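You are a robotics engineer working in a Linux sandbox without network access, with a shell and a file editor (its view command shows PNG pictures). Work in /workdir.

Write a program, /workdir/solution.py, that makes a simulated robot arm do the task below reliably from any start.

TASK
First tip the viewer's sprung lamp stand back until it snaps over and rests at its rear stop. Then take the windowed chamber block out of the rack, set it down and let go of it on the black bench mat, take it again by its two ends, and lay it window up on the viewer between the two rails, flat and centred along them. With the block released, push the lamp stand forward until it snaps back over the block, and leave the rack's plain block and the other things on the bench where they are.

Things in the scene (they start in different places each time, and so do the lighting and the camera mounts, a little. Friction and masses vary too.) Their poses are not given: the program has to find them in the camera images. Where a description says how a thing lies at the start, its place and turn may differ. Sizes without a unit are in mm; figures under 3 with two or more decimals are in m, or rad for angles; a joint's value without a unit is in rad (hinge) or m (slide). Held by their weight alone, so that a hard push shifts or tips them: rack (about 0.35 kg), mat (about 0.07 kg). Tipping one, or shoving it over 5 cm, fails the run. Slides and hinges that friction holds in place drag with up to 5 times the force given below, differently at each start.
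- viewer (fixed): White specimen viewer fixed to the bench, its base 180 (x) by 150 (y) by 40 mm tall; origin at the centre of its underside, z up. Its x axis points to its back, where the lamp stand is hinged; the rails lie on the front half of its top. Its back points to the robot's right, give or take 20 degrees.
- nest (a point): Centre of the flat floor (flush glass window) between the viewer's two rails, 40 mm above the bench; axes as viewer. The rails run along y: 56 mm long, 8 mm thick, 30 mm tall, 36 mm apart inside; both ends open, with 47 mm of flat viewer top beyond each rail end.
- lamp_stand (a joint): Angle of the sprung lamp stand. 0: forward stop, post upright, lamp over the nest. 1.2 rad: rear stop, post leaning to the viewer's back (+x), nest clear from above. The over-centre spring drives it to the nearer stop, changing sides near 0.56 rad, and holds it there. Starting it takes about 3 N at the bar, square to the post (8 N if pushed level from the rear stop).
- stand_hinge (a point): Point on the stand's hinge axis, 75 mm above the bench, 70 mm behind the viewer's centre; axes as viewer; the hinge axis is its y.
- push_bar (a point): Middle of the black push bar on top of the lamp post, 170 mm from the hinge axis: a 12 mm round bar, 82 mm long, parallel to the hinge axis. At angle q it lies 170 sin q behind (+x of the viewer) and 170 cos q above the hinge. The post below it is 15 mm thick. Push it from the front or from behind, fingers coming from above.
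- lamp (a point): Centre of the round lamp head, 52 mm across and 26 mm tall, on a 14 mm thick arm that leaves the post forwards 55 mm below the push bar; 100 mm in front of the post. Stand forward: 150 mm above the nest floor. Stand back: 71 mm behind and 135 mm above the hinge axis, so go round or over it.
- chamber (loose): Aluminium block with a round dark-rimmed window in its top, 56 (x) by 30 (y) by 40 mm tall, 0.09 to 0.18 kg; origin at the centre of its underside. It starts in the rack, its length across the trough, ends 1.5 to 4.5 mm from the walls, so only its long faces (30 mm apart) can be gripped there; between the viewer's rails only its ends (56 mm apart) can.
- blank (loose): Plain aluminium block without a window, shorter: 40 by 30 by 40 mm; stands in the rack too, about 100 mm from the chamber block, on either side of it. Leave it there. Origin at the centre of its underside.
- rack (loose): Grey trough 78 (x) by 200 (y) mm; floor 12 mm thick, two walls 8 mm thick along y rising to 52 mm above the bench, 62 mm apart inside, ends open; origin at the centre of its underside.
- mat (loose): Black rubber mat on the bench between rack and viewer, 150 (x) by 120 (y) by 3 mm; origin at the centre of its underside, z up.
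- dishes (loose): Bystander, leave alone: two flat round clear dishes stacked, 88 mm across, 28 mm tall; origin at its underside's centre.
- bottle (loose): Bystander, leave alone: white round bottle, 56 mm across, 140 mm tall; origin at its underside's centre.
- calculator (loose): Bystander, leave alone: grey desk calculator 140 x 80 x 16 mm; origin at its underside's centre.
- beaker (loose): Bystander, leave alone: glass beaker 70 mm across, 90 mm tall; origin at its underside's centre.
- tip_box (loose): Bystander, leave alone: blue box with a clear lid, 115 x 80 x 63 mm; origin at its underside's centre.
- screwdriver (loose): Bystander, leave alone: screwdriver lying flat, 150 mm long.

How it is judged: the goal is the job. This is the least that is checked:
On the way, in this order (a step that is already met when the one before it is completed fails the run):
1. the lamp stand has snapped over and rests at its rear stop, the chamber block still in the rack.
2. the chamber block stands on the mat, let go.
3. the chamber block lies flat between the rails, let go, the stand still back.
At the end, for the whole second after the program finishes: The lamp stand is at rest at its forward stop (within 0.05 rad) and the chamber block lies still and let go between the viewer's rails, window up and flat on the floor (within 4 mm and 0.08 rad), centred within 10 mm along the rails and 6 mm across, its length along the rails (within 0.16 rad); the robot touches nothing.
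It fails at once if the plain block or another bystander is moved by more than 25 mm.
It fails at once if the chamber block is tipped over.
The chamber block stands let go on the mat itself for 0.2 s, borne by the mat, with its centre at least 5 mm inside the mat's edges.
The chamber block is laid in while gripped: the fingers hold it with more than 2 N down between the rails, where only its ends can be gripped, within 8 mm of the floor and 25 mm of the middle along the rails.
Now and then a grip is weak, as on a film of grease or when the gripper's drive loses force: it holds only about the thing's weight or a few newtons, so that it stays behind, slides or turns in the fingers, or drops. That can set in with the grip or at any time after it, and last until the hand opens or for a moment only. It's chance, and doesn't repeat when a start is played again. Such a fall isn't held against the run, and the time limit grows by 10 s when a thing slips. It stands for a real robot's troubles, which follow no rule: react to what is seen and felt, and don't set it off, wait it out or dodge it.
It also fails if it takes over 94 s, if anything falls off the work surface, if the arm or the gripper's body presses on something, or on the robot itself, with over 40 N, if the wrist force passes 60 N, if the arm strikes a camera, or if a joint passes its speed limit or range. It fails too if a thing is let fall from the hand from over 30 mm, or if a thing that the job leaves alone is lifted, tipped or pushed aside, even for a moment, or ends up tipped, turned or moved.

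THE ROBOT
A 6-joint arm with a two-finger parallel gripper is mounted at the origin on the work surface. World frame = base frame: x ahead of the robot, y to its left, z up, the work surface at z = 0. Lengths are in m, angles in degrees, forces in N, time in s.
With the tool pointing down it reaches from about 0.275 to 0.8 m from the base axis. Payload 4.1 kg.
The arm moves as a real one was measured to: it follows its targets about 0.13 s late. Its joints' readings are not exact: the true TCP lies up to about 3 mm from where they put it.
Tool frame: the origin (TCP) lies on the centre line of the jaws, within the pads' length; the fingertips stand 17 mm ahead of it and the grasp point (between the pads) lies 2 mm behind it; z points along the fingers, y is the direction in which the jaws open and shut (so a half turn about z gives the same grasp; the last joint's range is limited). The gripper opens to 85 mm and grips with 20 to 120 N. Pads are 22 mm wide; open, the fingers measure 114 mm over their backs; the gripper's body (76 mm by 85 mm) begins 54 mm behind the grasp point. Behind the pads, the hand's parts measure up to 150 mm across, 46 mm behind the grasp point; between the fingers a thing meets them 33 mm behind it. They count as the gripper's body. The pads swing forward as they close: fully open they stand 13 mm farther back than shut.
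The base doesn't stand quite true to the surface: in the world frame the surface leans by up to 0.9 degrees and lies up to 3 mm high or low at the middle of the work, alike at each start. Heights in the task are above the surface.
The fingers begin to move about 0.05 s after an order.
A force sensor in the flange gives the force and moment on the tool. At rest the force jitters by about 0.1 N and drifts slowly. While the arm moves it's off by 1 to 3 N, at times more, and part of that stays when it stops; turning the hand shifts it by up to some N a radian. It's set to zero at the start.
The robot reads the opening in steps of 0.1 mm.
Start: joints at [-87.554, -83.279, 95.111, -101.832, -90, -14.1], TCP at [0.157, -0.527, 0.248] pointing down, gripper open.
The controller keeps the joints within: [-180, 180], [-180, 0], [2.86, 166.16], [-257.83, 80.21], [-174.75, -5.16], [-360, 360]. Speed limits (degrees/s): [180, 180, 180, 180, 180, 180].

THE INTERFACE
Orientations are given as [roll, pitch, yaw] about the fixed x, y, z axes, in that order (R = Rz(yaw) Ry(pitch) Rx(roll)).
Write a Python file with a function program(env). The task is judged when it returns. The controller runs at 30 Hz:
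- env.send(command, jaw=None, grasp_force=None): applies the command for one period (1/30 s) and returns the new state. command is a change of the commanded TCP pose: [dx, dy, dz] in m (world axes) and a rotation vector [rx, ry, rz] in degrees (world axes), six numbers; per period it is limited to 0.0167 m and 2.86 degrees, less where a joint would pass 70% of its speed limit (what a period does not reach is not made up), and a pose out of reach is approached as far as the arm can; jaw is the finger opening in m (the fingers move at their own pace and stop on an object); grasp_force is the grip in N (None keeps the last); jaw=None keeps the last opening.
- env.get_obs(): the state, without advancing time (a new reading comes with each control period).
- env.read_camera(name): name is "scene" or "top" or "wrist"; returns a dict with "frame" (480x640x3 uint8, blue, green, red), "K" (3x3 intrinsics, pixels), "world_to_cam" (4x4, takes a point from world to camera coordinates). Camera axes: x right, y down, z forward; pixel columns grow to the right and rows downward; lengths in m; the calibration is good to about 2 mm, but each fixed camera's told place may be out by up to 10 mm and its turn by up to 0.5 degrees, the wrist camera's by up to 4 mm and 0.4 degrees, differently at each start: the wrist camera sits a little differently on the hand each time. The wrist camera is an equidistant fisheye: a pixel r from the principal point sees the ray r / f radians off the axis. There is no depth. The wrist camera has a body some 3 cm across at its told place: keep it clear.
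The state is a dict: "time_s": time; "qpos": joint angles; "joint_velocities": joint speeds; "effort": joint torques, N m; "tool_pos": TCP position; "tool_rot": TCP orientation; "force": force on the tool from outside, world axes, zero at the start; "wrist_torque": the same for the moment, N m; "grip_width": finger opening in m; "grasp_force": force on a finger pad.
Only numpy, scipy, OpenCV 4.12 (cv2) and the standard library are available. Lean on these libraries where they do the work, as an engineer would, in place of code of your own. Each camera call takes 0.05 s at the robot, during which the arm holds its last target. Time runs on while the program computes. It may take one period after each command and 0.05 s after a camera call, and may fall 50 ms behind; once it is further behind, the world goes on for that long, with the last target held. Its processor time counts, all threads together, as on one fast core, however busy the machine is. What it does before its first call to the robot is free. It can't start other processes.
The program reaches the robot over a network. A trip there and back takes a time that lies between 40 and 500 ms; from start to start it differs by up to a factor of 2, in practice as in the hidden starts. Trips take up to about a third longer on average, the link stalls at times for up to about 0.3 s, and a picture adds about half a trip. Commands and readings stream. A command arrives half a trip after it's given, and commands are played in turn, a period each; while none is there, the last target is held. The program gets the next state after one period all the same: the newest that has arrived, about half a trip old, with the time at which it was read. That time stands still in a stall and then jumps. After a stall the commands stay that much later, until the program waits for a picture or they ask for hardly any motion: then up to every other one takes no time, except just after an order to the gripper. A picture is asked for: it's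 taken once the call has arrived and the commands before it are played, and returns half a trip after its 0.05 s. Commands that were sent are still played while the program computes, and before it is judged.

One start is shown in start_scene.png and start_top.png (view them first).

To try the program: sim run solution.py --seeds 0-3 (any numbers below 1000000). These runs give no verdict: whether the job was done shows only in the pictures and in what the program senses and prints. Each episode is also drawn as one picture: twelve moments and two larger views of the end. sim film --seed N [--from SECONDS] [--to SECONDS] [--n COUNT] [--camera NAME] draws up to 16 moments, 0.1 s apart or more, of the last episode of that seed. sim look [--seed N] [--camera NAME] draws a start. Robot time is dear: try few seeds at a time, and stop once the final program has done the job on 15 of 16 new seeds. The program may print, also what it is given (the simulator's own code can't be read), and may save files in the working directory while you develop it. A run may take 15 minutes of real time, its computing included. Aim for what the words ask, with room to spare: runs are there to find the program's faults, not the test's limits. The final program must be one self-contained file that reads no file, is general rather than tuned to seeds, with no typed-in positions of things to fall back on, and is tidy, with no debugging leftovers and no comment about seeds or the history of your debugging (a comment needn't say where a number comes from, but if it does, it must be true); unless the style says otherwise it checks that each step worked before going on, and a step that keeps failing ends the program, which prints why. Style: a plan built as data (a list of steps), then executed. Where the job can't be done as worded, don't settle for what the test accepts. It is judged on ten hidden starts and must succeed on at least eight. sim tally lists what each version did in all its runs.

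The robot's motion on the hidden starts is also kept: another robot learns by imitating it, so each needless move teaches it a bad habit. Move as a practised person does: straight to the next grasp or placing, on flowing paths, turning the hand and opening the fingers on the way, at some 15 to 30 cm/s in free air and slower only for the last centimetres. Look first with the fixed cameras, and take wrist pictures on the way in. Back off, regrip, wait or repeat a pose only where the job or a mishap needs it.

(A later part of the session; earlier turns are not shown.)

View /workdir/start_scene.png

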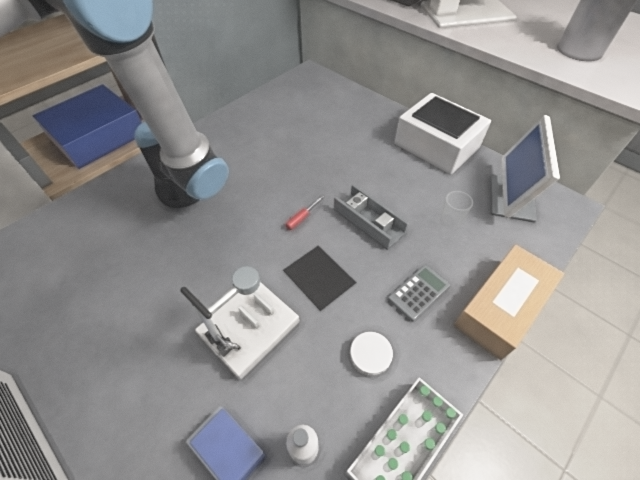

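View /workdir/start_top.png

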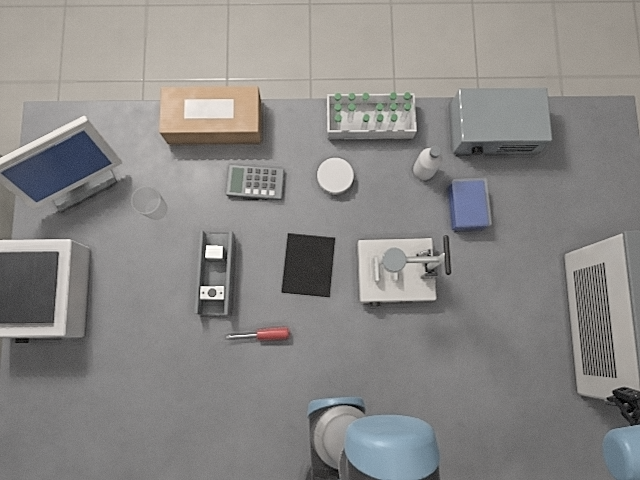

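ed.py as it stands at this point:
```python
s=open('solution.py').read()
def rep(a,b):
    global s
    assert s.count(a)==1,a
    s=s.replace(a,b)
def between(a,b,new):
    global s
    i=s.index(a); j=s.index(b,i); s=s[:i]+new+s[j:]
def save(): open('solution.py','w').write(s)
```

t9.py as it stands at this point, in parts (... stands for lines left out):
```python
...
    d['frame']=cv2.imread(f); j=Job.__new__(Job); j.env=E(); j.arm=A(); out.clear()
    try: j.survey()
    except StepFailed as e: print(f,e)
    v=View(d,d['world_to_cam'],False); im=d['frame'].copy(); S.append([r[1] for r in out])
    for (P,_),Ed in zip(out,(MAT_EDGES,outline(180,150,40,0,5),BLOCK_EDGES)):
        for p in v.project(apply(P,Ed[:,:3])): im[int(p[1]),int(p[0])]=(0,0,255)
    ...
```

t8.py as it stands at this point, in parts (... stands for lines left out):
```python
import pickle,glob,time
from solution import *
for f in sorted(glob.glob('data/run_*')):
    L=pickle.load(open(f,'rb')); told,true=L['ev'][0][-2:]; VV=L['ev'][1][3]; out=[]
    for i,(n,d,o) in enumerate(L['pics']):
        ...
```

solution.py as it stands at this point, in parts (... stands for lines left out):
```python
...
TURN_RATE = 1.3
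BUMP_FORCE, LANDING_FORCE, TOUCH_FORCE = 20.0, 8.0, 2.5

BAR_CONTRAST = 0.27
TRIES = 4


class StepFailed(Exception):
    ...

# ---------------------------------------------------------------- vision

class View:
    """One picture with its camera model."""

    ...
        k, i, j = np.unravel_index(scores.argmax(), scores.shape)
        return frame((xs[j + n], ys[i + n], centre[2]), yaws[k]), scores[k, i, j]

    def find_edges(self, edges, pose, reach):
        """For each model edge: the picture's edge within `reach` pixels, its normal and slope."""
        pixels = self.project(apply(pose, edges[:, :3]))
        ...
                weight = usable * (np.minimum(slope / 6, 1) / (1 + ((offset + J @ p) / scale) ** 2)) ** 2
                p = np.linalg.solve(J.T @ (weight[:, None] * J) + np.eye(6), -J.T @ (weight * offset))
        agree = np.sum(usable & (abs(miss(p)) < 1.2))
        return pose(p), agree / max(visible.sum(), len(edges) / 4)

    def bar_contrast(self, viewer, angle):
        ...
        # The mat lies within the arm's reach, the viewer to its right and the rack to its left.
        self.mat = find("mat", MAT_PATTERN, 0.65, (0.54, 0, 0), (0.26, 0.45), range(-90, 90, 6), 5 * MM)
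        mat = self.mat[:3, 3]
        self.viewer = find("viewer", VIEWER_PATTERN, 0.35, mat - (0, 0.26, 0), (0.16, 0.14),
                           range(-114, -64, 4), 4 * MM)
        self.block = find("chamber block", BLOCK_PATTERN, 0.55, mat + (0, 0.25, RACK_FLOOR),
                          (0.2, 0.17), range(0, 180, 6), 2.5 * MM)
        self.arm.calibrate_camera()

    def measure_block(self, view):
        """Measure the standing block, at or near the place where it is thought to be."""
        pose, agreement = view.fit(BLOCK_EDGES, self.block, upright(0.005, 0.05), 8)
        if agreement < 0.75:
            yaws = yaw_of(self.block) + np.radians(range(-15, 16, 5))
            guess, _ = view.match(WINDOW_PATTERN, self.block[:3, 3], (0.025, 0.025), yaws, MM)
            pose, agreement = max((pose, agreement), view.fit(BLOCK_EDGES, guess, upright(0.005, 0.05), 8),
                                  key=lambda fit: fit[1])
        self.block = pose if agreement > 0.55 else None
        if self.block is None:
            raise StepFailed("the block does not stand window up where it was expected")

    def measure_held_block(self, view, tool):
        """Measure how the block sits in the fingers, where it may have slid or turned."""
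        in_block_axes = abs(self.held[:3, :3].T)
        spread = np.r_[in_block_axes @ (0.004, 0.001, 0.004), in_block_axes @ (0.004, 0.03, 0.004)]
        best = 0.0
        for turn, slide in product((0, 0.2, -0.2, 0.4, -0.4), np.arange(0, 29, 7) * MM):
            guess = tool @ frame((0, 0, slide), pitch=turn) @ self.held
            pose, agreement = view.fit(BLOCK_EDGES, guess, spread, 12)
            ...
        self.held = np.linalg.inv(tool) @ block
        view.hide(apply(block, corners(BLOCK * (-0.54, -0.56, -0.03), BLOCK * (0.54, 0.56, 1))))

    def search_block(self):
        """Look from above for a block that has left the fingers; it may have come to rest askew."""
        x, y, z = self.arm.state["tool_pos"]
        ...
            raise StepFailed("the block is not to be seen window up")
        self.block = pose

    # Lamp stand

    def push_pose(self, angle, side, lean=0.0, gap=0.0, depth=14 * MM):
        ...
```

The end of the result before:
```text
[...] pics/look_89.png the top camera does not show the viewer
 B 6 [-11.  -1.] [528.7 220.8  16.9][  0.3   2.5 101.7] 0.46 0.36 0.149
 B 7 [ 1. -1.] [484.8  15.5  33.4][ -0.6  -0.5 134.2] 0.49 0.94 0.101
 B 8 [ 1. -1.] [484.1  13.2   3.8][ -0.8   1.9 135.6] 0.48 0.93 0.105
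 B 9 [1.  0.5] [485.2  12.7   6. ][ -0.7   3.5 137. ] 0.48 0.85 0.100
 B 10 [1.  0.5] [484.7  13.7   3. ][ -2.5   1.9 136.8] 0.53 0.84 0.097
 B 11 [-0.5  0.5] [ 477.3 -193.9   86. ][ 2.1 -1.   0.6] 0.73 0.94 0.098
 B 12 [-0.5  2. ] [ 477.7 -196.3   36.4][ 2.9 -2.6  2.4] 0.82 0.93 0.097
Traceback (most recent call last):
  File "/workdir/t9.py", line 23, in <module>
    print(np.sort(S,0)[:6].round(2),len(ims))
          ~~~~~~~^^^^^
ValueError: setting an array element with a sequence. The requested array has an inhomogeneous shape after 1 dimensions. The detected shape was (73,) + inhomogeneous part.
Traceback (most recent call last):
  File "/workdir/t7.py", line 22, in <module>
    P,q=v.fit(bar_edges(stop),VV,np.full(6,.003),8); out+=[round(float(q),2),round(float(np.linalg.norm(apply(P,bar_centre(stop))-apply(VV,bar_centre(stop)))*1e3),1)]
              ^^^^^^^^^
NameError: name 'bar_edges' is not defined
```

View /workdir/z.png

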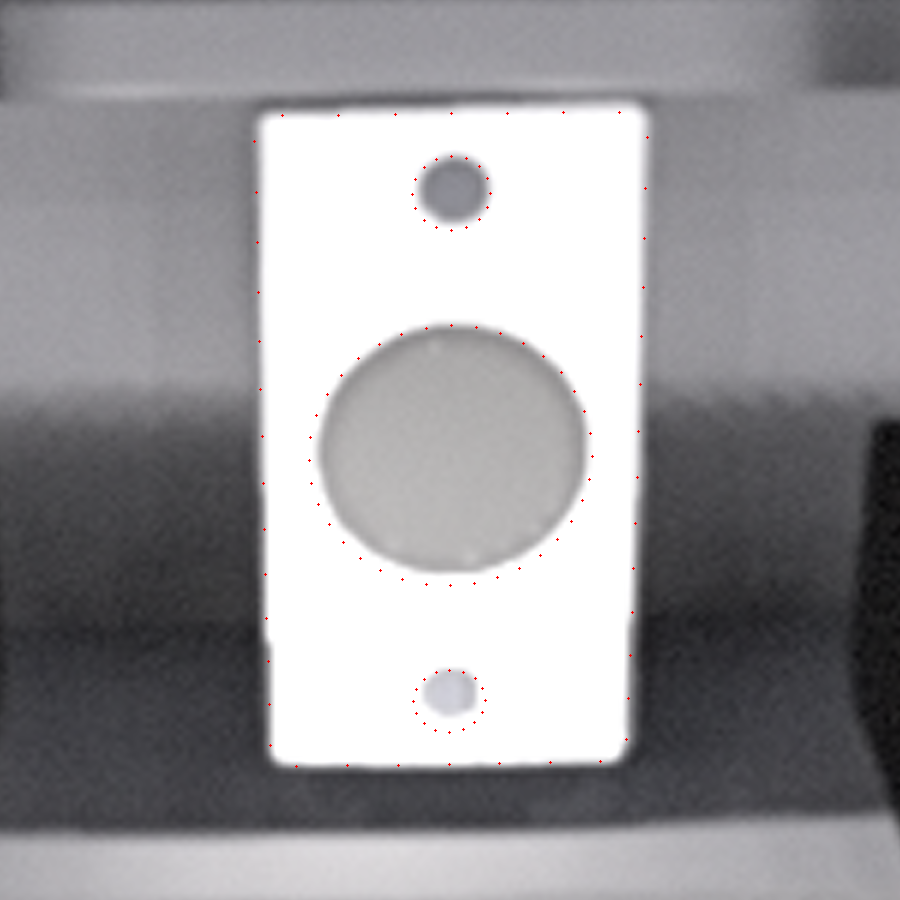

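```bash
cd /workdir; sed -i 's/S.append(\[r\[1\] for r in out\])/S.append(([r[1] for r in out]+[1,1])[:3])/' t9.py; python3 t9.py
```

View /workdir/z.png

View /workdir/pics/look_89.png

```text
pics/look_89.png the top camera does not show the viewer
[[0.88 0.35 0.7 ]
 [0.9  0.42 0.75]
 [0.9  0.46 0.78]
 [0.9  0.46 0.79]
 [0.91 0.47 0.79]
 [0.91 0.48 0.79]] 73
```

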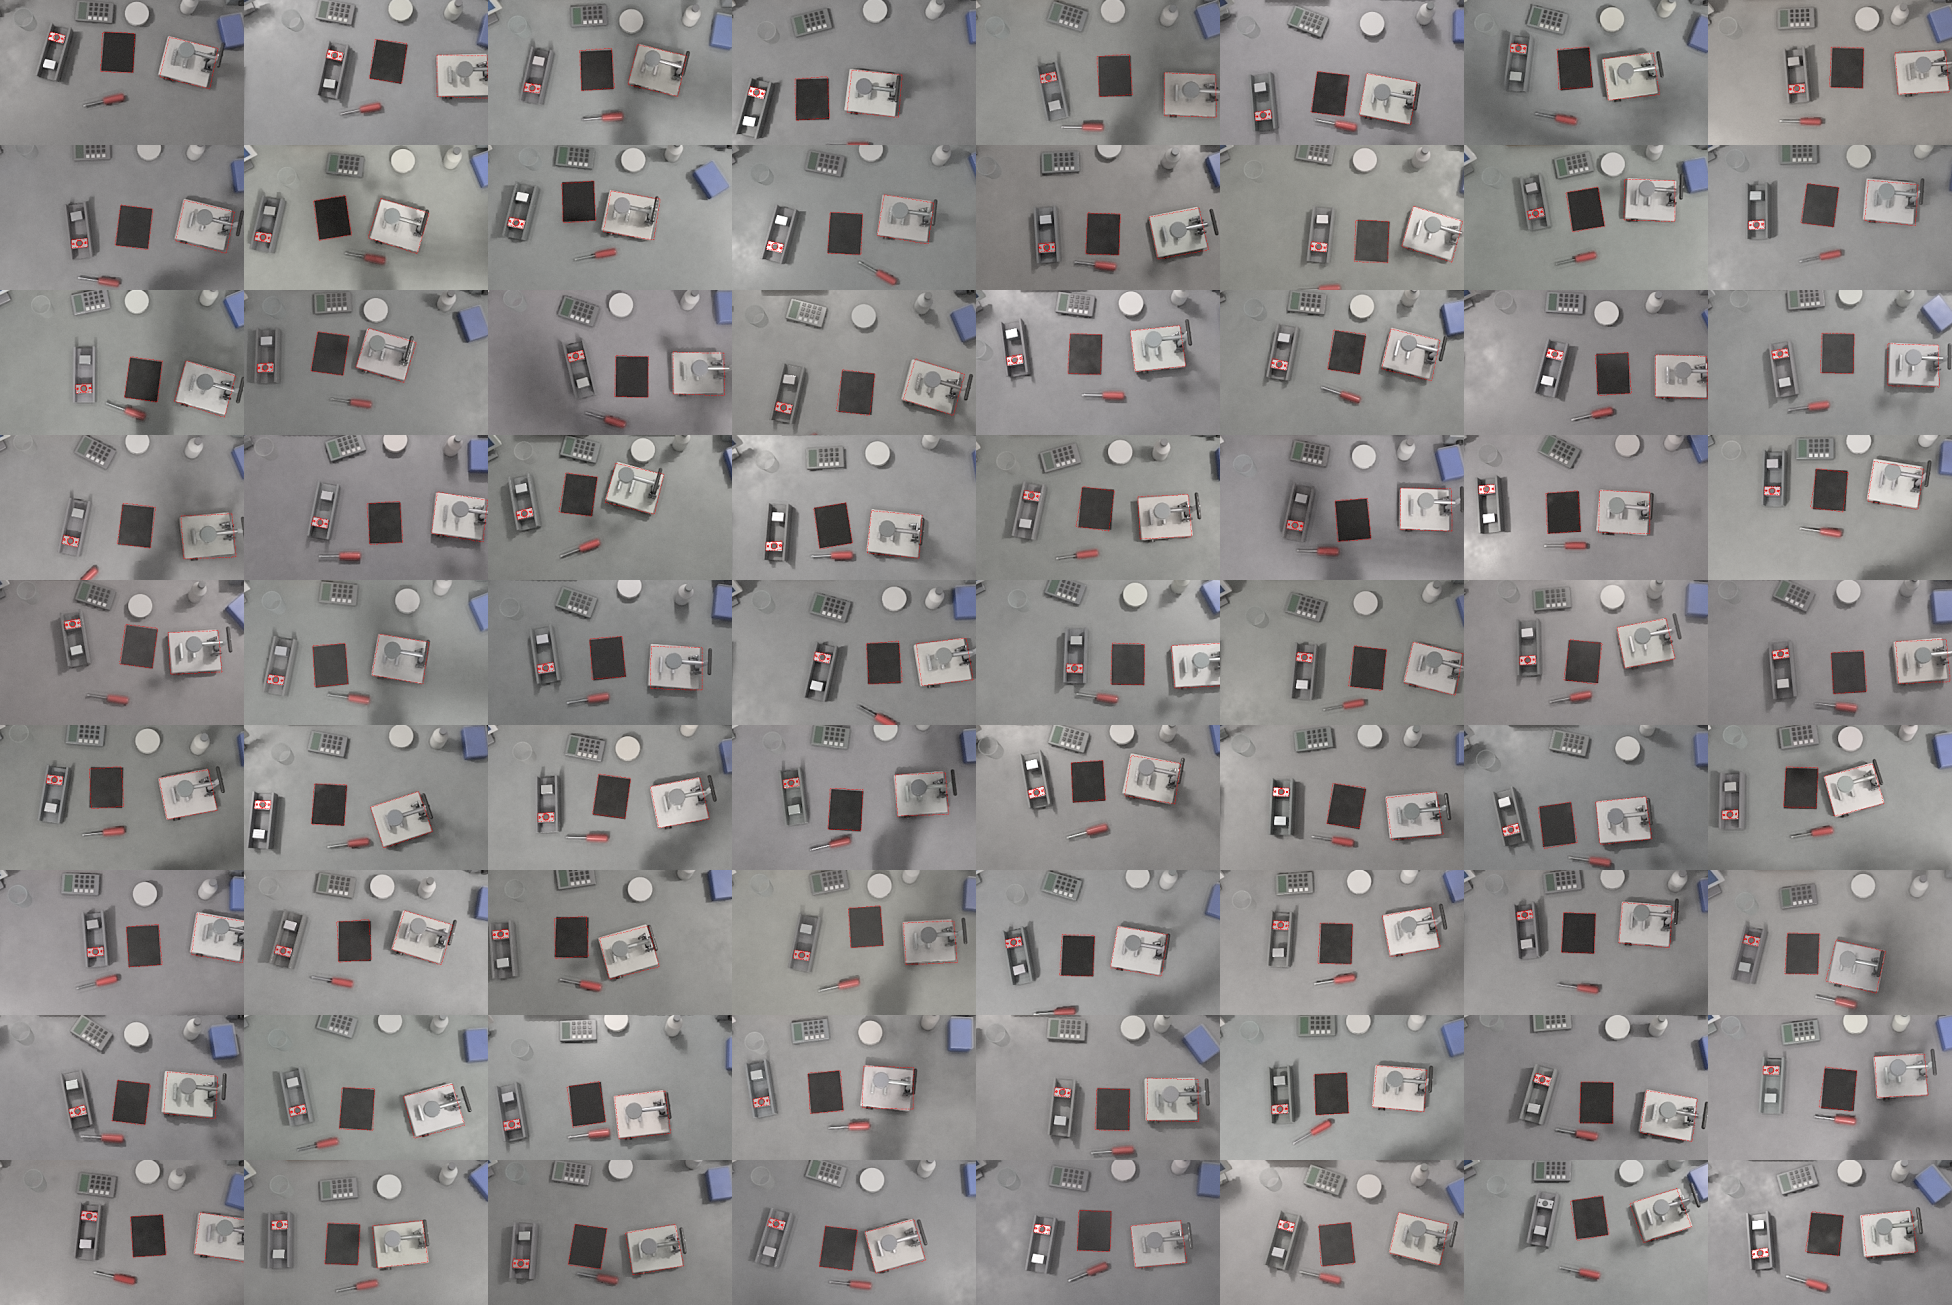

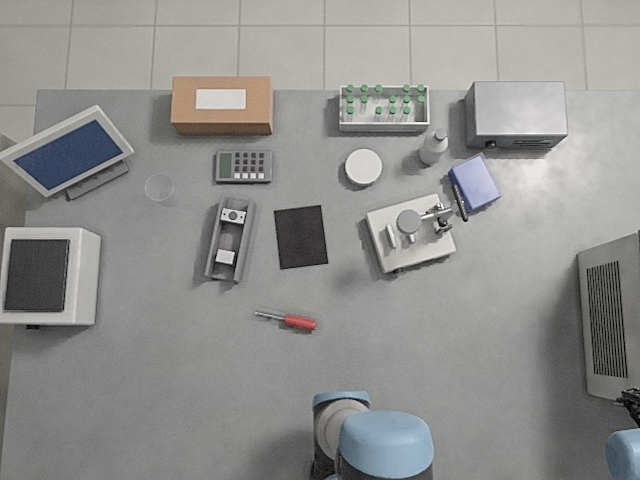

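```bash
cd /workdir; python3 - <<'E'
from ed import *
rep("VIEWER_PATTERN, 0.35,","VIEWER_PATTERN, 0.25,")
between("    def measure_block","    def measure_held_block",'''    def measure_block(self, view):
        """Measure the standing block, at or near the place where it is thought to be."""
        spread = upright(0.005, 0.05)
        fits = [view.fit(BLOCK_EDGES, self.block, spread, 8)]
        if fits[0].agreement < 0.75:
            yaws = yaw_of(self.block) + np.radians(range(-15, 16, 5))
            fits += [view.fit(BLOCK_EDGES, guess, spread, 8)
                     for guess in view.block_guesses(self.block[:3, 3], 0.025, yaws)]
        best = max(fits, key=lambda fit: fit.agreement)
        self.block = best.pose if best.agreement > BLOCK_AGREEMENT else None
        if self.block is None:
            raise StepFailed("the block does not stand window up where it was expected")

''')
between("        best = 0.0\n","    def search_block",'''        best = Fit(None, 0.0)
        for turn, slide in product((0, 0.2, -0.2, 0.4, -0.4), np.arange(0, 29, 7) * MM):
            guess = tool @ frame((0, 0, slide), pitch=turn) @ self.held
            best = max(best, view.fit(BLOCK_EDGES, guess, spread, 12), key=lambda fit: fit.agreement)
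            if best.agreement > 0.75:
                break
        if best.agreement < BLOCK_AGREEMENT:
            raise StepFailed("the block cannot be seen in the fingers")
        self.held = np.linalg.inv(tool) @ best.pose
        view.hide(apply(best.pose, corners(BLOCK * (-0.54, -0.56, -0.03), BLOCK * (0.54, 0.56, 1))))

''')
between("        fits = []\n","    # Lamp stand",'''        guesses = [guess for floor in (MAT[2], RACK_FLOOR, NEST[2], NEST[2] + RAIL_HEIGHT)
                   for guess in view.block_guesses((x, y, floor), 0.13, np.radians(range(0, 180, 12)))]
        for tilt in (0.004, 0.2):
            spread = np.array([0.01, 0.01, 0.01, tilt, tilt, 0.1])
            best = max((view.fit(BLOCK_EDGES, guess, spread, 8) for guess in guesses),
                       key=lambda fit: fit.agreement)
            if best.agreement > 0.75:
                break
        if best.agreement < BLOCK_AGREEMENT:
            raise StepFailed("the block is not to be seen window up")
        self.block = best.pose

''')
rep("    def find_edges(",'''    def block_guesses(self, centre, half_range, yaws):
        """Where the block may stand: by its bright top, and by its window and screws alone."""
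        return [self.match(pattern, centre, (half_range, half_range), yaws, cell)[0]
                for pattern, cell in ((BLOCK_PATTERN, 2 * MM), (WINDOW_PATTERN, 1.5 * MM))]

    def find_edges(''')
rep("return pose(p), agree / max(visible.sum(), len(edges) / 4)","return Fit(pose(p), agree / max(visible.sum(), len(edges) / 4))")
rep("class View:",'''Fit = namedtuple("Fit", "pose agreement")


class View:''')
rep("\nBAR_CONTRAST = 0.27\n","\n# Checks\nBAR_CONTRAST = 0.27         # least darkness of the bar against what lies beside it\nBLOCK_AGREEMENT = 0.55      # least share of the block's edges that a picture must confirm\n")
save()
E
cat > t10.py <<'E'
import pickle,glob,time
from solution import *
np.set_printoptions(precision=1,suppress=True,linewidth=200)
for f in sorted(glob.glob('data/run_*')+glob.glob('old/run_*')):
    L=pickle.load(open(f,'rb')); best={}
    for x in L['fits']:
        if len(x[4])==len(BLOCK_EDGES) and x[-1]>max(.6,best.get(x[0],[0])[-1]) and L['pics'][x[0]][2]['grasp_force']<1: best[x[0]]=x
    out=[]
    for i,uv,h,tc,E,g,P,q in best.values():
        v=View(L['pics'][i][1],tc,True); v.hidden=h; j=Job.__new__(Job); j.block=frame(P[:3,3]+(.008,-.009,.003),yaw_of(P)+.1)
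        j.measure_block(v); out.append('%s %.2f>%.2f'%((j.block-P)[:3,3]*1e3,q,v.fit(BLOCK_EDGES,j.block,upright(.005,.05),3)[1]))
    print(f,*out)
E
python3 t10.py; cat solution.py
```

```text
data/run_22711.pkl [-0.1  0.7 -2.9] 0.69>0.95 [-0.   1.6 -5.3] 0.65>0.92 [-0.1  0.7 -3.3] 0.73>0.94 [ 0.2 -0.1  0.3] 0.82>0.86 [0.1 0.  0.4] 0.88>0.90 [-0.1 -0.  -0. ] 0.88>0.88 [-0.  -0.   0.1] 0.78>0.78
data/run_4338.pkl [ 0.1 -0.2  0.5] 0.99>0.99 [ 0.3 -0.6  1.2] 0.99>0.95 [ 0.  -0.1  0.3] 0.98>0.98 [ 0.  -0.   0.1] 0.88>0.88 [0.1 0.  0.7] 0.95>0.95 [0.  0.  0.1] 0.79>0.78 [-0.1 -0.6 -0.1] 0.89>0.90
old/run_19120.pkl [ 0.1 -0.4  1. ] 0.91>0.92 [ 0.1 -0.1  0.2] 0.88>0.97 [-0.1 -0.2  0.1] 0.88>0.83
old/run_22711.pkl
old/run_22936.pkl [ 0.  -0.1  0.3] 0.93>0.94 [ 0.5 -0.4  1.1] 0.92>0.86 [ 0.1 -0.3  0. ] 0.80>0.81
old/run_22994.pkl [ 0.  -0.7  1.4] 0.97>0.96 [ 0.1 -0.1  0.2] 0.88>0.88 [-0.  -0.2 -0. ] 0.81>0.79
old/run_25457.pkl [ 0.2 -0.4  0.8] 0.99>0.94 [ 0.1 -0.1  0.2] 0.85>0.85 [-0.  -0.5 -0.2] 0.85>0.86
old/run_28718.pkl [-0.  -0.   0.1] 0.95>0.95 [ 0. -0.  0.] 0.91>0.89 [ 0.1 -0.5 -0.3] 0.81>0.81
old/run_32812.pkl [ 0.1 -0.2  0.9] 0.86>0.95 [ 0.1 -0.   0.1] 0.85>0.87 [0. 0. 0.] 0.75>0.75
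old/run_46653.pkl [-0.   0.  -0.1] 0.98>0.97 [ 0. -0.  0.] 0.86>0.87 [-0.   0.1  0.1] 0.81>0.81
old/run_6533.pkl [ 0.2 -0.4  1.3] 0.92>0.99 [ 0.  -0.1  0.3] 0.94>0.96 [0. 0. 0.] 0.85>0.83
"""Load the chamber block into the specimen viewer.

The top camera finds the things; the wrist camera, calibrated on the fingers, measures each one
again on the way in. The job is the list PLAN at the end of the file.

Units are m, rad, N and s. A hand pose is [x, y, z, yaw, lean]: fingers down, turned by yaw about
the vertical and leaning about the jaw axis. Poses of things are 4x4 frames.
"""
from collections import Counter, namedtuple
from itertools import product

import cv2
import numpy as np
from scipy.ndimage import map_coordinates
from scipy.optimize import approx_fprime
from scipy.spatial.transform import Rotation

cv2.setNumThreads(1)

MM = 1e-3
PERIOD = 1 / 30
UP = np.array([0, 0, 1.0, 0, 0])

# Things
BLOCK = np.array([56, 30, 40]) * MM
MAT = np.array([150, 120, 3]) * MM
RACK_FLOOR, RACK_TOP = 12 * MM, 52 * MM
NEST = np.array([-30, 0, 40]) * MM
RAIL_HEIGHT = 30 * MM
HINGE = np.array([70, 0, 75]) * MM
POST_LENGTH, BAR_RADIUS = 170 * MM, 6 * MM
FORWARD_STOP, REAR_STOP = 0.0, 1.2

# Hand
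JAW_OPEN = 85 * MM
PAD_HALF_WIDTH = 10 * MM     # near the tip
GRIP_FORCE = 20.0           # ample for the block, yet it slides before the wrist is overloaded
GRIP_DEPTH = 30 * MM        # fingertips below the block's top
OVER_STAND = 0.285          # TCP height at which the fingers clear lamp and bar

# Motion
FAST, NEAR, PUSH, ENTER, TOUCH = 0.28, 0.12, 0.12, 0.06, 0.005
TURN_RATE = 1.3
BUMP_FORCE, LANDING_FORCE, TOUCH_FORCE = 20.0, 8.0, 2.5

# Checks
BAR_CONTRAST = 0.27         # least darkness of the bar against what lies beside it
BLOCK_AGREEMENT = 0.55      # least share of the block's edges that a picture must confirm
TRIES = 4


class StepFailed(Exception):
    """A step did not work; the message says why."""


# ---------------------------------------------------------------- geometry

def frame(xyz=(0, 0, 0), yaw=0.0, pitch=0.0, roll=0.0):
    T = np.eye(4)
    T[:3, :3] = Rotation.from_euler("xyz", [roll, pitch, yaw]).as_matrix()
    T[:3, 3] = xyz
    return T


def apply(T, points):
    return np.asarray(points) @ T[:3, :3].T + T[:3, 3]


def yaw_of(T):
    return np.arctan2(-T[0, 1], T[1, 1])


def nearest(angle, to, period=2 * np.pi):
    """The angle that equals `angle` modulo `period` and lies nearest to `to`."""
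    return angle + period * np.round((to - angle) / period)


def hand_frame(pose):
    return frame(pose[:3], pose[3], pose[4], np.pi)


def hand_pose(T, yaw_near):
    yaw = nearest(yaw_of(T @ frame(roll=np.pi)), yaw_near)
    return np.r_[T[:3, 3], yaw, np.arctan2(-T[2, 0], -T[2, 2])]


def corners(low, high):
    return np.array(list(product(*zip(low, high))))


def tip_reach(jaw):
    """How far the fingertips stand ahead of the TCP; they swing forward as the jaws close."""
    return 17 * MM - 13 * MM * (jaw / JAW_OPEN) ** 2.5


def bar_centre(angle):
    """Middle of the push bar in the viewer's frame."""
    return HINGE + POST_LENGTH * np.array([np.sin(angle), 0, np.cos(angle)])


# ---------------------------------------------------------------- what things look like

def line(a, b, bright, step):
    """Edge samples [point, direction, bright] from a to b, given in mm.

    bright is 1 if the left side is the brighter one, -1 if it is the darker one, 0 if unknown.
    """
    a, b = np.array(a, float), np.array(b, float)
    length = np.linalg.norm(b - a)
    n = round(length / step)
    points = a + (np.arange(n)[:, None] + 0.5) / n * (b - a)
    return np.c_[points * MM, np.tile((b - a) / length, (n, 1)), np.full(n, bright)]


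def outline(length, width, z, bright, step):
    c = np.array([[1, -1, 1], [1, 1, 1], [-1, 1, 1], [-1, -1, 1]]) * [length / 2, width / 2, z]
    return np.vstack([line(c[i - 1], c[i], bright, step) for i in range(4)])


def circle(x, radius, z, bright, n):
    a = np.linspace(0, 2 * np.pi, n, endpoint=False)
    points = np.c_[x + radius * np.cos(a), radius * np.sin(a), np.full(n, z)]
    return np.c_[points * MM, -np.sin(a), np.cos(a), np.zeros(n), np.full(n, bright)]


def open_pad_edges(side):
    """Silhouette of one fully open pad in the tool frame."""
    y = side * 42.7
    return np.vstack([line((-6, y, 4), (6, y, 4), side, 1),
                      line((-10.3, y, -15), (-9.7, y, 0), side, 1.5),
                      line((9.5, y, 4), (9.5, y + side * 4, 4), 0, 0.5)])


PAD_EDGES = np.vstack([open_pad_edges(1), open_pad_edges(-1)])
BLOCK_EDGES = np.vstack([outline(55.2, 29.2, 39.8, 0, 4), circle(0, 11, 40, -1, 36),
                         circle(21.5, 2.9, 40, -1, 16), circle(-21.5, 2.9, 40, -1, 16)])
MAT_EDGES = outline(150, 120, 3, -1, 5)
# Three sides of the base, and the bar at its forward stop, where it may hide the fourth.
VIEWER_EDGES = np.vstack([line((90, 75, 38), (-90, 75, 38), 1, 4), line((-90, 75, 38), (-90, -75, 38), 1, 3),
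                          line((-90, -75, 38), (90, -75, 38), 1, 4),
                          line((76, -33, 245), (76, 33, 245), -1, 4),
                          line((64, 33, 245), (64, -33, 245), -1, 4)])
# What shows past the held block: the base's two sides and the front rail.
NEST_EDGES = np.vstack([line((-85, -75, 38), (40, -75, 38), 1, 4), line((40, 75, 38), (-85, 75, 38), 1, 4),
                        *[line((x, -26, z), (x, 26, z), 0, 2)
                          for x, z in ((-56, 40), (-55.6, 69.7), (-48.4, 69.7))]])


def in_box(x, y, length, width):
    return (abs(x) < length * MM / 2) & (abs(y) < width * MM / 2)


def in_disc(x, y, diameter):
    return np.hypot(x, y) < diameter * MM / 2


# A pattern's layers are (height, function of x and y giving brightness and where it counts).
Pattern = namedtuple("Pattern", "radius layers")
MAT_PATTERN = Pattern(0.12, [
    (0.003, lambda x, y: (-1.0 * in_box(x, y, 150, 120), in_box(x, y, 180, 150)))])
BLOCK_PATTERN = Pattern(0.04, [
    (0.040, lambda x, y: (1.0 * in_box(x, y, 56, 30) - in_disc(x, y, 23), in_box(x, y, 62, 44)))])
WINDOW_PATTERN = Pattern(0.03, [
    (0.040, lambda x, y: (0.7 * in_disc(x, y, 19) - in_disc(x, y, 22), in_disc(x, y, 27))),
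    (0.040, lambda x, y: (-1.0 * in_disc(x - 0.0215, y, 6), in_disc(x - 0.0215, y, 13))),
    (0.040, lambda x, y: (-1.0 * in_disc(x + 0.0215, y, 6), in_disc(x + 0.0215, y, 13)))])
VIEWER_PATTERN = Pattern(0.14, [
    (0.040, lambda x, y: (1.0 * in_box(x, y, 180, 150),
                          in_box(x, y, 205, 175) & ~in_box(x, y, 150, 120))),
    (0.200, lambda x, y: (-1.0 * in_disc(x + 0.03, y, 52), in_disc(x + 0.03, y, 72))),
    (0.245, lambda x, y: (-1.0 * in_box(x - 0.07, y, 12, 82), in_box(x - 0.07, y, 32, 100)))])


# ---------------------------------------------------------------- vision

Fit = namedtuple("Fit", "pose agreement")


class View:
    """One picture with its camera model."""

    def __init__(self, picture, to_camera, fisheye):
        self.K, self.to_camera, self.fisheye = picture["K"], to_camera, fisheye
        grey = cv2.cvtColor(picture["frame"], cv2.COLOR_BGR2GRAY).astype(np.float32)
        self.grey = cv2.GaussianBlur(grey, (0, 0), 0.7)
        self.hidden = np.zeros(grey.shape, np.uint8)

    def project(self, points):
        c = apply(self.to_camera, points)
        r = np.hypot(c[..., 0], c[..., 1]) + 1e-9
        scale = np.arctan2(r, c[..., 2]) / r if self.fisheye else 1 / c[..., 2]
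        return c[..., :2] * scale[..., None] * self.K[0, 0] + self.K[:2, 2]

    def sample(self, pixels):
        return cv2.remap(self.grey, pixels.astype(np.float32), None, cv2.INTER_LINEAR,
                         borderMode=cv2.BORDER_REPLICATE)

    def hide(self, points):
        """Ignore the part of the picture that the convex body with these corners covers."""
        cv2.fillConvexPoly(self.hidden, cv2.convexHull(self.project(points).astype(np.int32)), 1)

    def sees(self, pixels):
        return map_coordinates(self.hidden, [pixels[..., 1], pixels[..., 0]], order=0, cval=1) == 0

    def match(self, pattern, centre, half_range, yaws, cell):
        """Best place and yaw of an upright thing around `centre`, and its correlation score."""
        def correlate(image, kernel):
            return cv2.matchTemplate(image, kernel.astype(np.float32), cv2.TM_CCORR)

        n = int(pattern.radius / cell)
        xs, ys = (c + cell * np.arange(-n - int(h / cell), n + int(h / cell) + 1)
                  for c, h in zip(centre, half_range))
        X, Y = np.meshgrid(xs, ys)
        u, v = np.meshgrid(*[cell * np.arange(-n, n + 1)] * 2)
        scores = np.zeros((len(yaws), len(ys) - 2 * n, len(xs) - 2 * n))
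        for height, layer in pattern.layers:
            plane = np.dstack([X, Y, np.full_like(X, centre[2] + height)])
            image = np.log(self.sample(self.project(plane)) + 20)
            image -= image.mean()
            for score, yaw in zip(scores, yaws):
                shade, mask = layer(u * np.cos(yaw) + v * np.sin(yaw),
                                    v * np.cos(yaw) - u * np.sin(yaw))
                shade = cv2.GaussianBlur(shade, (0, 0), 0.7)
                shade = (shade - shade[mask].mean()) * mask
                energy = correlate(image ** 2, mask) - correlate(image, mask) ** 2 / mask.sum()
                norm = np.linalg.norm(shade) * np.sqrt(np.maximum(energy, 0) + 1e-3 * mask.sum())
                score += correlate(image, shade) / norm / len(pattern.layers)
        scores *= self.sees(self.project(plane[n:-n, n:-n]))
        k, i, j = np.unravel_index(scores.argmax(), scores.shape)
        return frame((xs[j + n], ys[i + n], centre[2]), yaws[k]), scores[k, i, j]

    def block_guesses(self, centre, half_range, yaws):
        """Where the block may stand: by its bright top, and by its window and screws alone."""
        return [self.match(pattern, centre, (half_range, half_range), yaws, cell)[0]
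                for pattern, cell in ((BLOCK_PATTERN, 2 * MM), (WINDOW_PATTERN, 1.5 * MM))]

    def find_edges(self, edges, pose, reach):
        """For each model edge: the picture's edge within `reach` pixels, its normal and slope."""
        pixels = self.project(apply(pose, edges[:, :3]))
        along = self.project(apply(pose, edges[:, :3] + 1e-4 * edges[:, 3:6])) - pixels
        along /= np.linalg.norm(along, axis=1, keepdims=True)
        normal = np.c_[along[:, 1], -along[:, 0]]
        offsets = np.arange(-reach - 1, reach + 1.1, 0.5)
        across = pixels[:, None] + offsets[:, None] * normal[:, None]
        profile = np.mean([self.sample(across + k * along[:, None]) for k in (-1.5, 0, 1.5)], 0)
        gradient = np.gradient(profile, 0.5, axis=1)
        slope = np.where(edges[:, 6:] == 0, abs(gradient), gradient * edges[:, 6:])
        rows = np.arange(len(edges))
        k = 2 + np.argmax((slope * np.exp(-0.5 * (offsets / reach) ** 2))[:, 2:-2], axis=1)
        left, peak, right = (slope[rows, k + d] for d in (-1, 0, 1))
        subpixel = (left - right) / np.minimum(2 * (left - 2 * peak + right), -1e-6)
        shift = offsets[k] + 0.5 * np.clip(subpixel, -1, 1)
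        # Where the bright side is burnt out, its glare moves the edge towards the dark side.
        brighter = np.sign(gradient[rows, k])
        beside = pixels + (shift + 3 * brighter)[:, None] * normal
        shift += 0.7 * brighter * (self.sample(beside[None])[0] > 250)
        return pixels + shift[:, None] * normal, normal, peak

    def fit(self, edges, guess, spread, reach):
        """Refine a pose on the picture's edges; also gives the share of visible edges that agree.

        spread is how far the guess may be out along and about each of its own axes.
        """
        def pose(p):
            T = frame(p[:3] * spread[:3])
            T[:3, :3] = Rotation.from_rotvec(p[3:] * spread[3:]).as_matrix()
            return guess @ T

        def miss(p):
            return np.sum((self.project(apply(pose(p), edges[:, :3])) - found) * normal, axis=1)

        p = np.zeros(6)
        for pixels in np.round(np.geomspace(reach, 2, 5)):
            found, normal, slope = self.find_edges(edges, pose(p), pixels)
            visible = self.sees(found)
            usable = visible & (slope > 1.5)
            J = approx_fprime(p, miss, 1e-4)
            offset = miss(p) - J @ p
            for scale in np.geomspace(pixels, max(0.6, pixels / 6), 6):
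                weight = usable * (np.minimum(slope / 6, 1) / (1 + ((offset + J @ p) / scale) ** 2)) ** 2
                p = np.linalg.solve(J.T @ (weight[:, None] * J) + np.eye(6), -J.T @ (weight * offset))
        agree = np.sum(usable & (abs(miss(p)) < 1.2))
        return Fit(pose(p), agree / max(visible.sum(), len(edges) / 4))

    def bar_contrast(self, viewer, angle):
        """How much darker than both its sides the strip is where the bar would be at `angle`."""
        dx, dy = np.meshgrid(np.arange(-14, 15) * MM, np.linspace(-32, 32, 17) * MM)
        points = bar_centre(angle) + np.dstack([dx, dy, np.zeros_like(dx)])
        across = np.median(self.sample(self.project(apply(viewer, points))), axis=0)
        return max(1 - np.percentile(across[i - 5:i + 6], 20) / (min(across[i - 10], across[i + 10]) + 1)
                   for i in range(10, 19))


def upright(shift, yaw):
    """Spread of the pose of a thing that stands on the bench."""
    return np.array([shift, shift, 0.005, 0.004, 0.004, yaw])


# ---------------------------------------------------------------- the arm

Leg = namedtuple("Leg", "pose speed jaw", defaults=[FAST, None])


class Arm:
    """Smooth guarded motion, the gripper and the wrist camera."""

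    def __init__(self, env):
        self.env = env
        self.state = env.get_obs()
        roll, pitch, yaw = np.radians(self.state["tool_rot"])
        self.commanded = frame(self.state["tool_pos"], yaw, pitch, roll)
        self.pose = hand_pose(self.commanded, yaw)
        self.jaw = JAW_OPEN
        self.gripped_width = None
        self.told_mount = self.true_mount = None
< truncated lines 327-421 >
...get_obs()
        tool = np.linalg.inv(picture["world_to_cam"]) @ self.told_mount
        view = View(picture, self.true_mount @ np.linalg.inv(tool), fisheye=True)
        gap = self.state["grip_width"] / 2
        pad = corners((-0.011, gap, -0.03), (0.011, gap + 0.012, tip_reach(2 * gap) + MM))
        links = np.vstack([corners((-0.015, gap + 0.006, -0.03), (0.015, 0.07, -0.022)),
                           corners((-0.015, 0.014, -0.065), (0.015, 0.07, -0.06))])
        for part, side in product((pad, links), (1, -1)):
            view.hide(apply(tool, part * [1, side, 1]))
        view.hide(apply(tool, corners((-0.02, -0.04, -0.07), (0.012, 0.04, -0.062))))
        return view, tool


# ---------------------------------------------------------------- the job

# width: between the gripped faces; turn: hand yaw relative to the block; opening: on the way in;
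# facing: the hand's preferred yaw relative to the viewer.
Grip = namedtuple("Grip", "width turn opening facing")
LONG_FACES = Grip(BLOCK[1], 0.0, 56 * MM, 0.0)
ENDS = Grip(BLOCK[0], np.pi / 2, JAW_OPEN, 0.75 * np.pi)


class Job:
    """The actions and checks that the plan's steps are made of, and what is known so far."""

    def __init__(self, env):
        self.env, self.arm = env, Arm(env)
        self.viewer = self.mat = self.block = None
        self.held = None            # the block in the tool frame, while it is gripped
        self.around_block = False   # the fingers stand beside the resting block

    def viewer_pose(self, point, turn=0.0, lean=0.0):
        """Hand pose with the TCP at a point of the viewer's frame."""
        return np.r_[apply(self.viewer, point), yaw_of(self.viewer) + turn, lean]

    # Seeing

    def survey(self):
        picture = self.env.read_camera("top")
        view = View(picture, picture["world_to_cam"], fisheye=False)

        def find(name, pattern, least_score, centre, half_range, degrees, cell):
            pose, score = view.match(pattern, centre, half_range, np.radians(degrees), cell)
            if score < least_score:
                raise StepFailed(f"the top camera does not show the {name}")
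            return pose

        # The mat lies within the arm's reach, the viewer to its right and the rack to its left.
        self.mat = find("mat", MAT_PATTERN, 0.65, (0.54, 0, 0), (0.26, 0.45), range(-90, 90, 6), 5 * MM)
        mat = self.mat[:3, 3]
        self.viewer = find("viewer", VIEWER_PATTERN, 0.25, mat - (0, 0.26, 0), (0.16, 0.14),
                           range(-114, -64, 4), 4 * MM)
        self.block = find("chamber block", BLOCK_PATTERN, 0.55, mat + (0, 0.25, RACK_FLOOR),
                          (0.2, 0.17), range(0, 180, 6), 2.5 * MM)
        self.arm.calibrate_camera()

    def measure_block(self, view):
        """Measure the standing block, at or near the place where it is thought to be."""
        spread = upright(0.005, 0.05)
        fits = [view.fit(BLOCK_EDGES, self.block, spread, 8)]
        if fits[0].agreement < 0.75:
            yaws = yaw_of(self.block) + np.radians(range(-15, 16, 5))
            fits += [view.fit(BLOCK_EDGES, guess, spread, 8)
                     for guess in view.block_guesses(self.block[:3, 3], 0.025, yaws)]
        best = max(fits, key=lambda fit: fit.agreement)
        self.block = best.pose if best.agreement > BLOCK_AGREEMENT else None
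        if self.block is None:
            raise StepFailed("the block does not stand window up where it was expected")

    def measure_held_block(self, view, tool):
        """Measure how the block sits in the fingers, where it may have slid or turned."""
        in_block_axes = abs(self.held[:3, :3].T)
        spread = np.r_[in_block_axes @ (0.004, 0.001, 0.004), in_block_axes @ (0.004, 0.03, 0.004)]
        best = Fit(None, 0.0)
        for turn, slide in product((0, 0.2, -0.2, 0.4, -0.4), np.arange(0, 29, 7) * MM):
            guess = tool @ frame((0, 0, slide), pitch=turn) @ self.held
            best = max(best, view.fit(BLOCK_EDGES, guess, spread, 12), key=lambda fit: fit.agreement)
            if best.agreement > 0.75:
                break
        if best.agreement < BLOCK_AGREEMENT:
            raise StepFailed("the block cannot be seen in the fingers")
        self.held = np.linalg.inv(tool) @ best.pose
        view.hide(apply(best.pose, corners(BLOCK * (-0.54, -0.56, -0.03), BLOCK * (0.54, 0.56, 1))))

    def search_block(self):
        """Look from above for a block that has left the fingers; it may have come to rest askew."""
        x, y, z = self.arm.state["tool_pos"]
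        self.arm.move(Leg(np.array([x, y, np.clip(z + 0.05, 0.15, 0.26), self.arm.pose[3], 0]), jaw=JAW_OPEN))
        view, _ = self.arm.look()
        guesses = [guess for floor in (MAT[2], RACK_FLOOR, NEST[2], NEST[2] + RAIL_HEIGHT)
                   for guess in view.block_guesses((x, y, floor), 0.13, np.radians(range(0, 180, 12)))]
        for tilt in (0.004, 0.2):
            spread = np.array([0.01, 0.01, 0.01, tilt, tilt, 0.1])
            best = max((view.fit(BLOCK_EDGES, guess, spread, 8) for guess in guesses),
                       key=lambda fit: fit.agreement)
            if best.agreement > 0.75:
                break
        if best.agreement < BLOCK_AGREEMENT:
            raise StepFailed("the block is not to be seen window up")
        self.block = best.pose

    # Lamp stand

    def push_pose(self, angle, side, lean=0.0, gap=0.0, depth=14 * MM):
        """Shut fingers against the bar at `angle`, in front of it (side -1) or behind it (1).

        They stand beside the post, their tips `depth` past the bar. The camera is on the bar's side.
        """
        along = np.array([-np.sin(lean), 0, -np.cos(lean)])
        across = np.array([np.cos(lean), 0, -np.sin(lean)])
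        point = (bar_centre(angle) + (0, -18 * MM, 0) + (depth - tip_reach(0)) * along
                 + side * (BAR_RADIUS + PAD_HALF_WIDTH + gap) * across)
        return self.viewer_pose(point, np.pi if side > 0 else 0.0, -side * lean)

    def approach_viewer(self):
        self.arm.move(Leg(self.viewer_pose((0.01, -0.01, OVER_STAND + 0.015)), jaw=0.0))
        view, _ = self.arm.look()
        surveyed = self.viewer[:3, 3]
        yaws = yaw_of(self.viewer) + np.radians(range(-6, 7, 3))
        guess, _ = view.match(VIEWER_PATTERN, surveyed, (0.035, 0.035), yaws, 2.5 * MM)
        viewer, agreement = view.fit(VIEWER_EDGES, guess, upright(0.005, 0.05), 12)
        if agreement < 0.5 or view.bar_contrast(viewer, FORWARD_STOP) < BAR_CONTRAST:
            raise StepFailed("the wrist camera does not show the viewer with its stand forward")
        self.viewer = viewer
        for thing in (self.mat, self.block):    # they share the top camera's error
            thing[:2, 3] += viewer[:2, 3] - surveyed[:2]

    def tip_stand_back(self):
        # Past the dead centre the fingers draw out along the post, ahead of the swinging lamp.
        self.arm.move(Leg(self.push_pose(FORWARD_STOP, -1, gap=12 * MM), NEAR),
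                      *[Leg(self.push_pose(q, -1, lean=0.55 * q), PUSH) for q in np.linspace(0, 0.7, 8)],
                      Leg(self.push_pose(0.78, -1, lean=0.4, depth=-20 * MM)),
                      Leg(self.viewer_pose((0.14, -0.01, OVER_STAND))))

    def push_stand_forward(self):
        # The fingers rise a little faster than the bar, so that friction lifts it and cannot wedge it.
        arc = [self.push_pose(q, 1, depth=depth)
               for q, depth in np.linspace((REAR_STOP + 0.05, 24 * MM), (0.36, 9 * MM), 11)]
        start = self.push_pose(REAR_STOP + 0.05, 1, gap=4 * MM, depth=24 * MM)
        way = []
        if self.around_block:
            way = [Leg(self.arm.pose + 0.05 * UP, NEAR * 1.5),
                   Leg(self.viewer_pose((0.07, -0.01, OVER_STAND - 0.015), np.pi), jaw=0.0)]
        self.around_block = False
        self.arm.move(*way,
                      Leg(self.viewer_pose((0.18, -0.018, OVER_STAND - 0.005), np.pi), jaw=0.0),
                      Leg(start + 0.075 * UP), Leg(start, NEAR))
        self.arm.move(*[Leg(pose, PUSH) for pose in arc],
                      Leg(self.viewer_pose((0.125, -0.018, OVER_STAND), np.pi)))

    def check_stand(self, stop):
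        if not any(self.arm.look()[0].bar_contrast(self.viewer, stop) > BAR_CONTRAST for _ in range(3)):
            raise StepFailed("the push bar is not at its stop")

    # Block

    def grasp_pose(self, grip):
        facing = yaw_of(self.viewer) + grip.facing
        turn = nearest(grip.turn, facing - yaw_of(self.block), np.pi)
        height = BLOCK[2] - GRIP_DEPTH + tip_reach(grip.width)
        return hand_pose(self.block @ frame((0, 0, height), turn, roll=np.pi), facing)

    def take_block(self, grip):
        if self.arm.gripped_width:      # still in the fingers from an earlier try
            return
        if self.block is None:
            self.around_block = False
            self.search_block()
        grasp = self.grasp_pose(grip)
        if self.around_block:           # fully open, the jaws clear the block's diagonal and can turn
            self.arm.move(Leg(grasp, NEAR, grip.opening))
        else:
            self.arm.move(Leg(grasp + 0.06 * UP, jaw=grip.opening))
            self.measure_block(self.arm.look()[0])
            grasp = self.grasp_pose(grip)
            self.arm.move(Leg(grasp + 0.035 * UP, NEAR), Leg(grasp, NEAR))
        self.around_block = True
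        self.arm.grip(grip.width)

    def check_grip(self, grip):
        if self.arm.gripped_width:
            return
        width, firm = self.arm.state["grip_width"], self.arm.grips_firmly()
        if abs(width - grip.width) > 3 * MM:
            self.block = None
            self.arm.release(min(width + 20 * MM, JAW_OPEN))
            raise StepFailed(f"the fingers closed to {width / MM:.0f} mm")
        if not firm:
            self.arm.release(grip.opening)
            raise StepFailed("the grip is weak")
        self.held = np.linalg.inv(self.arm.commanded) @ self.block
        self.held[1, 3] = 0.0           # the jaws centre it
        self.arm.gripped_width, self.block, self.around_block = width, None, False

    def holding_pose(self, place, yaw_near):
        """Hand pose that puts the held block at the frame `place`, either end first."""
        poses = [hand_pose(place @ frame(yaw=half_turn) @ np.linalg.inv(self.held), yaw_near)
                 for half_turn in (0, np.pi)]
        return min(poses, key=lambda pose: abs(pose[3] - yaw_near))

    def carry(self, hover, straight_up, top):
        """Lift straight, then swing over to `hover` with the hand at height `top` on the way."""
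        start = self.arm.pose
        vias = [start + share * (hover - start) for share in (0.25, 0.6)]
        self.arm.move(Leg(start + straight_up * UP, NEAR * 1.5),
                      *[Leg(np.r_[via[:2], max(top, start[2] + straight_up), via[3:]]) for via in vias],
                      Leg(hover))
        view, tool = self.arm.look()
        self.measure_held_block(view, tool)
        return view

    def set_down(self, place, pose, via, jaw):
        """Set the block down at `place` and let go; True if the grip was firm to the end."""
        self.arm.touch_down(pose, via)
        firm = self.arm.grips_firmly()
        self.block, self.held, self.around_block = place, None, True
        self.arm.release(jaw)
        return firm

    def set_on_mat(self):
        # The block's quarter turn is shared between the way to the mat and the way to the viewer.
        yaw = yaw_of(self.viewer) + np.pi / 4

        def place():
            return frame(apply(self.mat, (0, 0, MAT[2])), yaw)

        pose = self.holding_pose(place(), yaw)
        view = self.carry(pose + 0.03 * UP, 0.058, pose[2] + RACK_TOP + 0.02)
        mat, agreement = view.fit(MAT_EDGES, self.mat, upright(0.01, 0.06), 24)
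        if agreement > 0.5:
            self.mat = mat
        self.set_down(place(), self.holding_pose(place(), yaw), 0.012, JAW_OPEN)

    def check_on_mat(self):
        self.measure_block(self.arm.look()[0])
        offset = apply(np.linalg.inv(self.mat), self.block[:3, 3])
        if np.any(abs(offset - (0, 0, MAT[2])) > (0.05, 0.035, 0.006)):
            raise StepFailed("the block does not stand on the mat")

    def lay_in_nest(self):
        yaw = yaw_of(self.viewer) + np.pi

        def place():
            return self.viewer @ frame(NEST, np.pi / 2)

        hover = self.holding_pose(place(), yaw) + (RAIL_HEIGHT + 0.022) * UP
        view = self.carry(hover, 0.045, hover[2])
        spread = np.array([0.002, 0.003, 0.003, 0.004, 0.004, 0.01])
        viewer, agreement = view.fit(NEST_EDGES, self.viewer, spread, 7)
        if agreement < 0.4:
            raise StepFailed("the wrist camera does not show the rails")
        self.viewer = viewer
        if not self.set_down(place(), self.holding_pose(place(), yaw), RAIL_HEIGHT + 0.012, 76 * MM):
            raise StepFailed("the grip was too weak to seat the block")

    def check_in_nest(self):
        self.measure_block(self.arm.look()[0])
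        relative = np.linalg.inv(self.viewer) @ self.block
        skew = nearest(yaw_of(relative) - np.pi / 2, 0, np.pi)
        if np.any(abs(relative[:3, 3] - NEST) > (0.005, 0.006, 0.004)) or abs(skew) > 0.12:
            raise StepFailed("the block does not lie flat and centred between the rails")


# ---------------------------------------------------------------- the plan

# action and check are (method of Job, arguments...); a failed step goes `back` that many steps.
Step = namedtuple("Step", "name action check back", defaults=[None, 0])
PLAN = [
    Step("find the things", (Job.survey,)),
    Step("approach the viewer", (Job.approach_viewer,)),
    Step("tip the stand back", (Job.tip_stand_back,), (Job.check_stand, REAR_STOP), back=1),
    Step("take the block by its long faces", (Job.take_block, LONG_FACES), (Job.check_grip, LONG_FACES)),
    Step("set the block on the mat", (Job.set_on_mat,), (Job.check_on_mat,), back=1),
    Step("take the block by its ends", (Job.take_block, ENDS), (Job.check_grip, ENDS)),
    Step("lay the block between the rails", (Job.lay_in_nest,), (Job.check_in_nest,), back=1),
    Step("push the stand forward", (Job.push_stand_forward,), (Job.check_stand, FORWARD_STOP)),
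]


def program(env):
    job, failures, index = Job(env), Counter(), 0
    while index < len(PLAN):
        step = PLAN[index]
        try:
            for method, *arguments in filter(None, (step.action, step.check)):
                method(job, *arguments)
            index += 1
        except StepFailed as reason:
            failures[step.name] += 1
            if failures[step.name] >= TRIES:
                print(f"Giving up on '{step.name}': {reason}.")
                return
            print(f"'{step.name}' failed: {reason}. Trying again.")
            index -= step.back
    print("Done: the block lies in the viewer and the stand is forward.")
```

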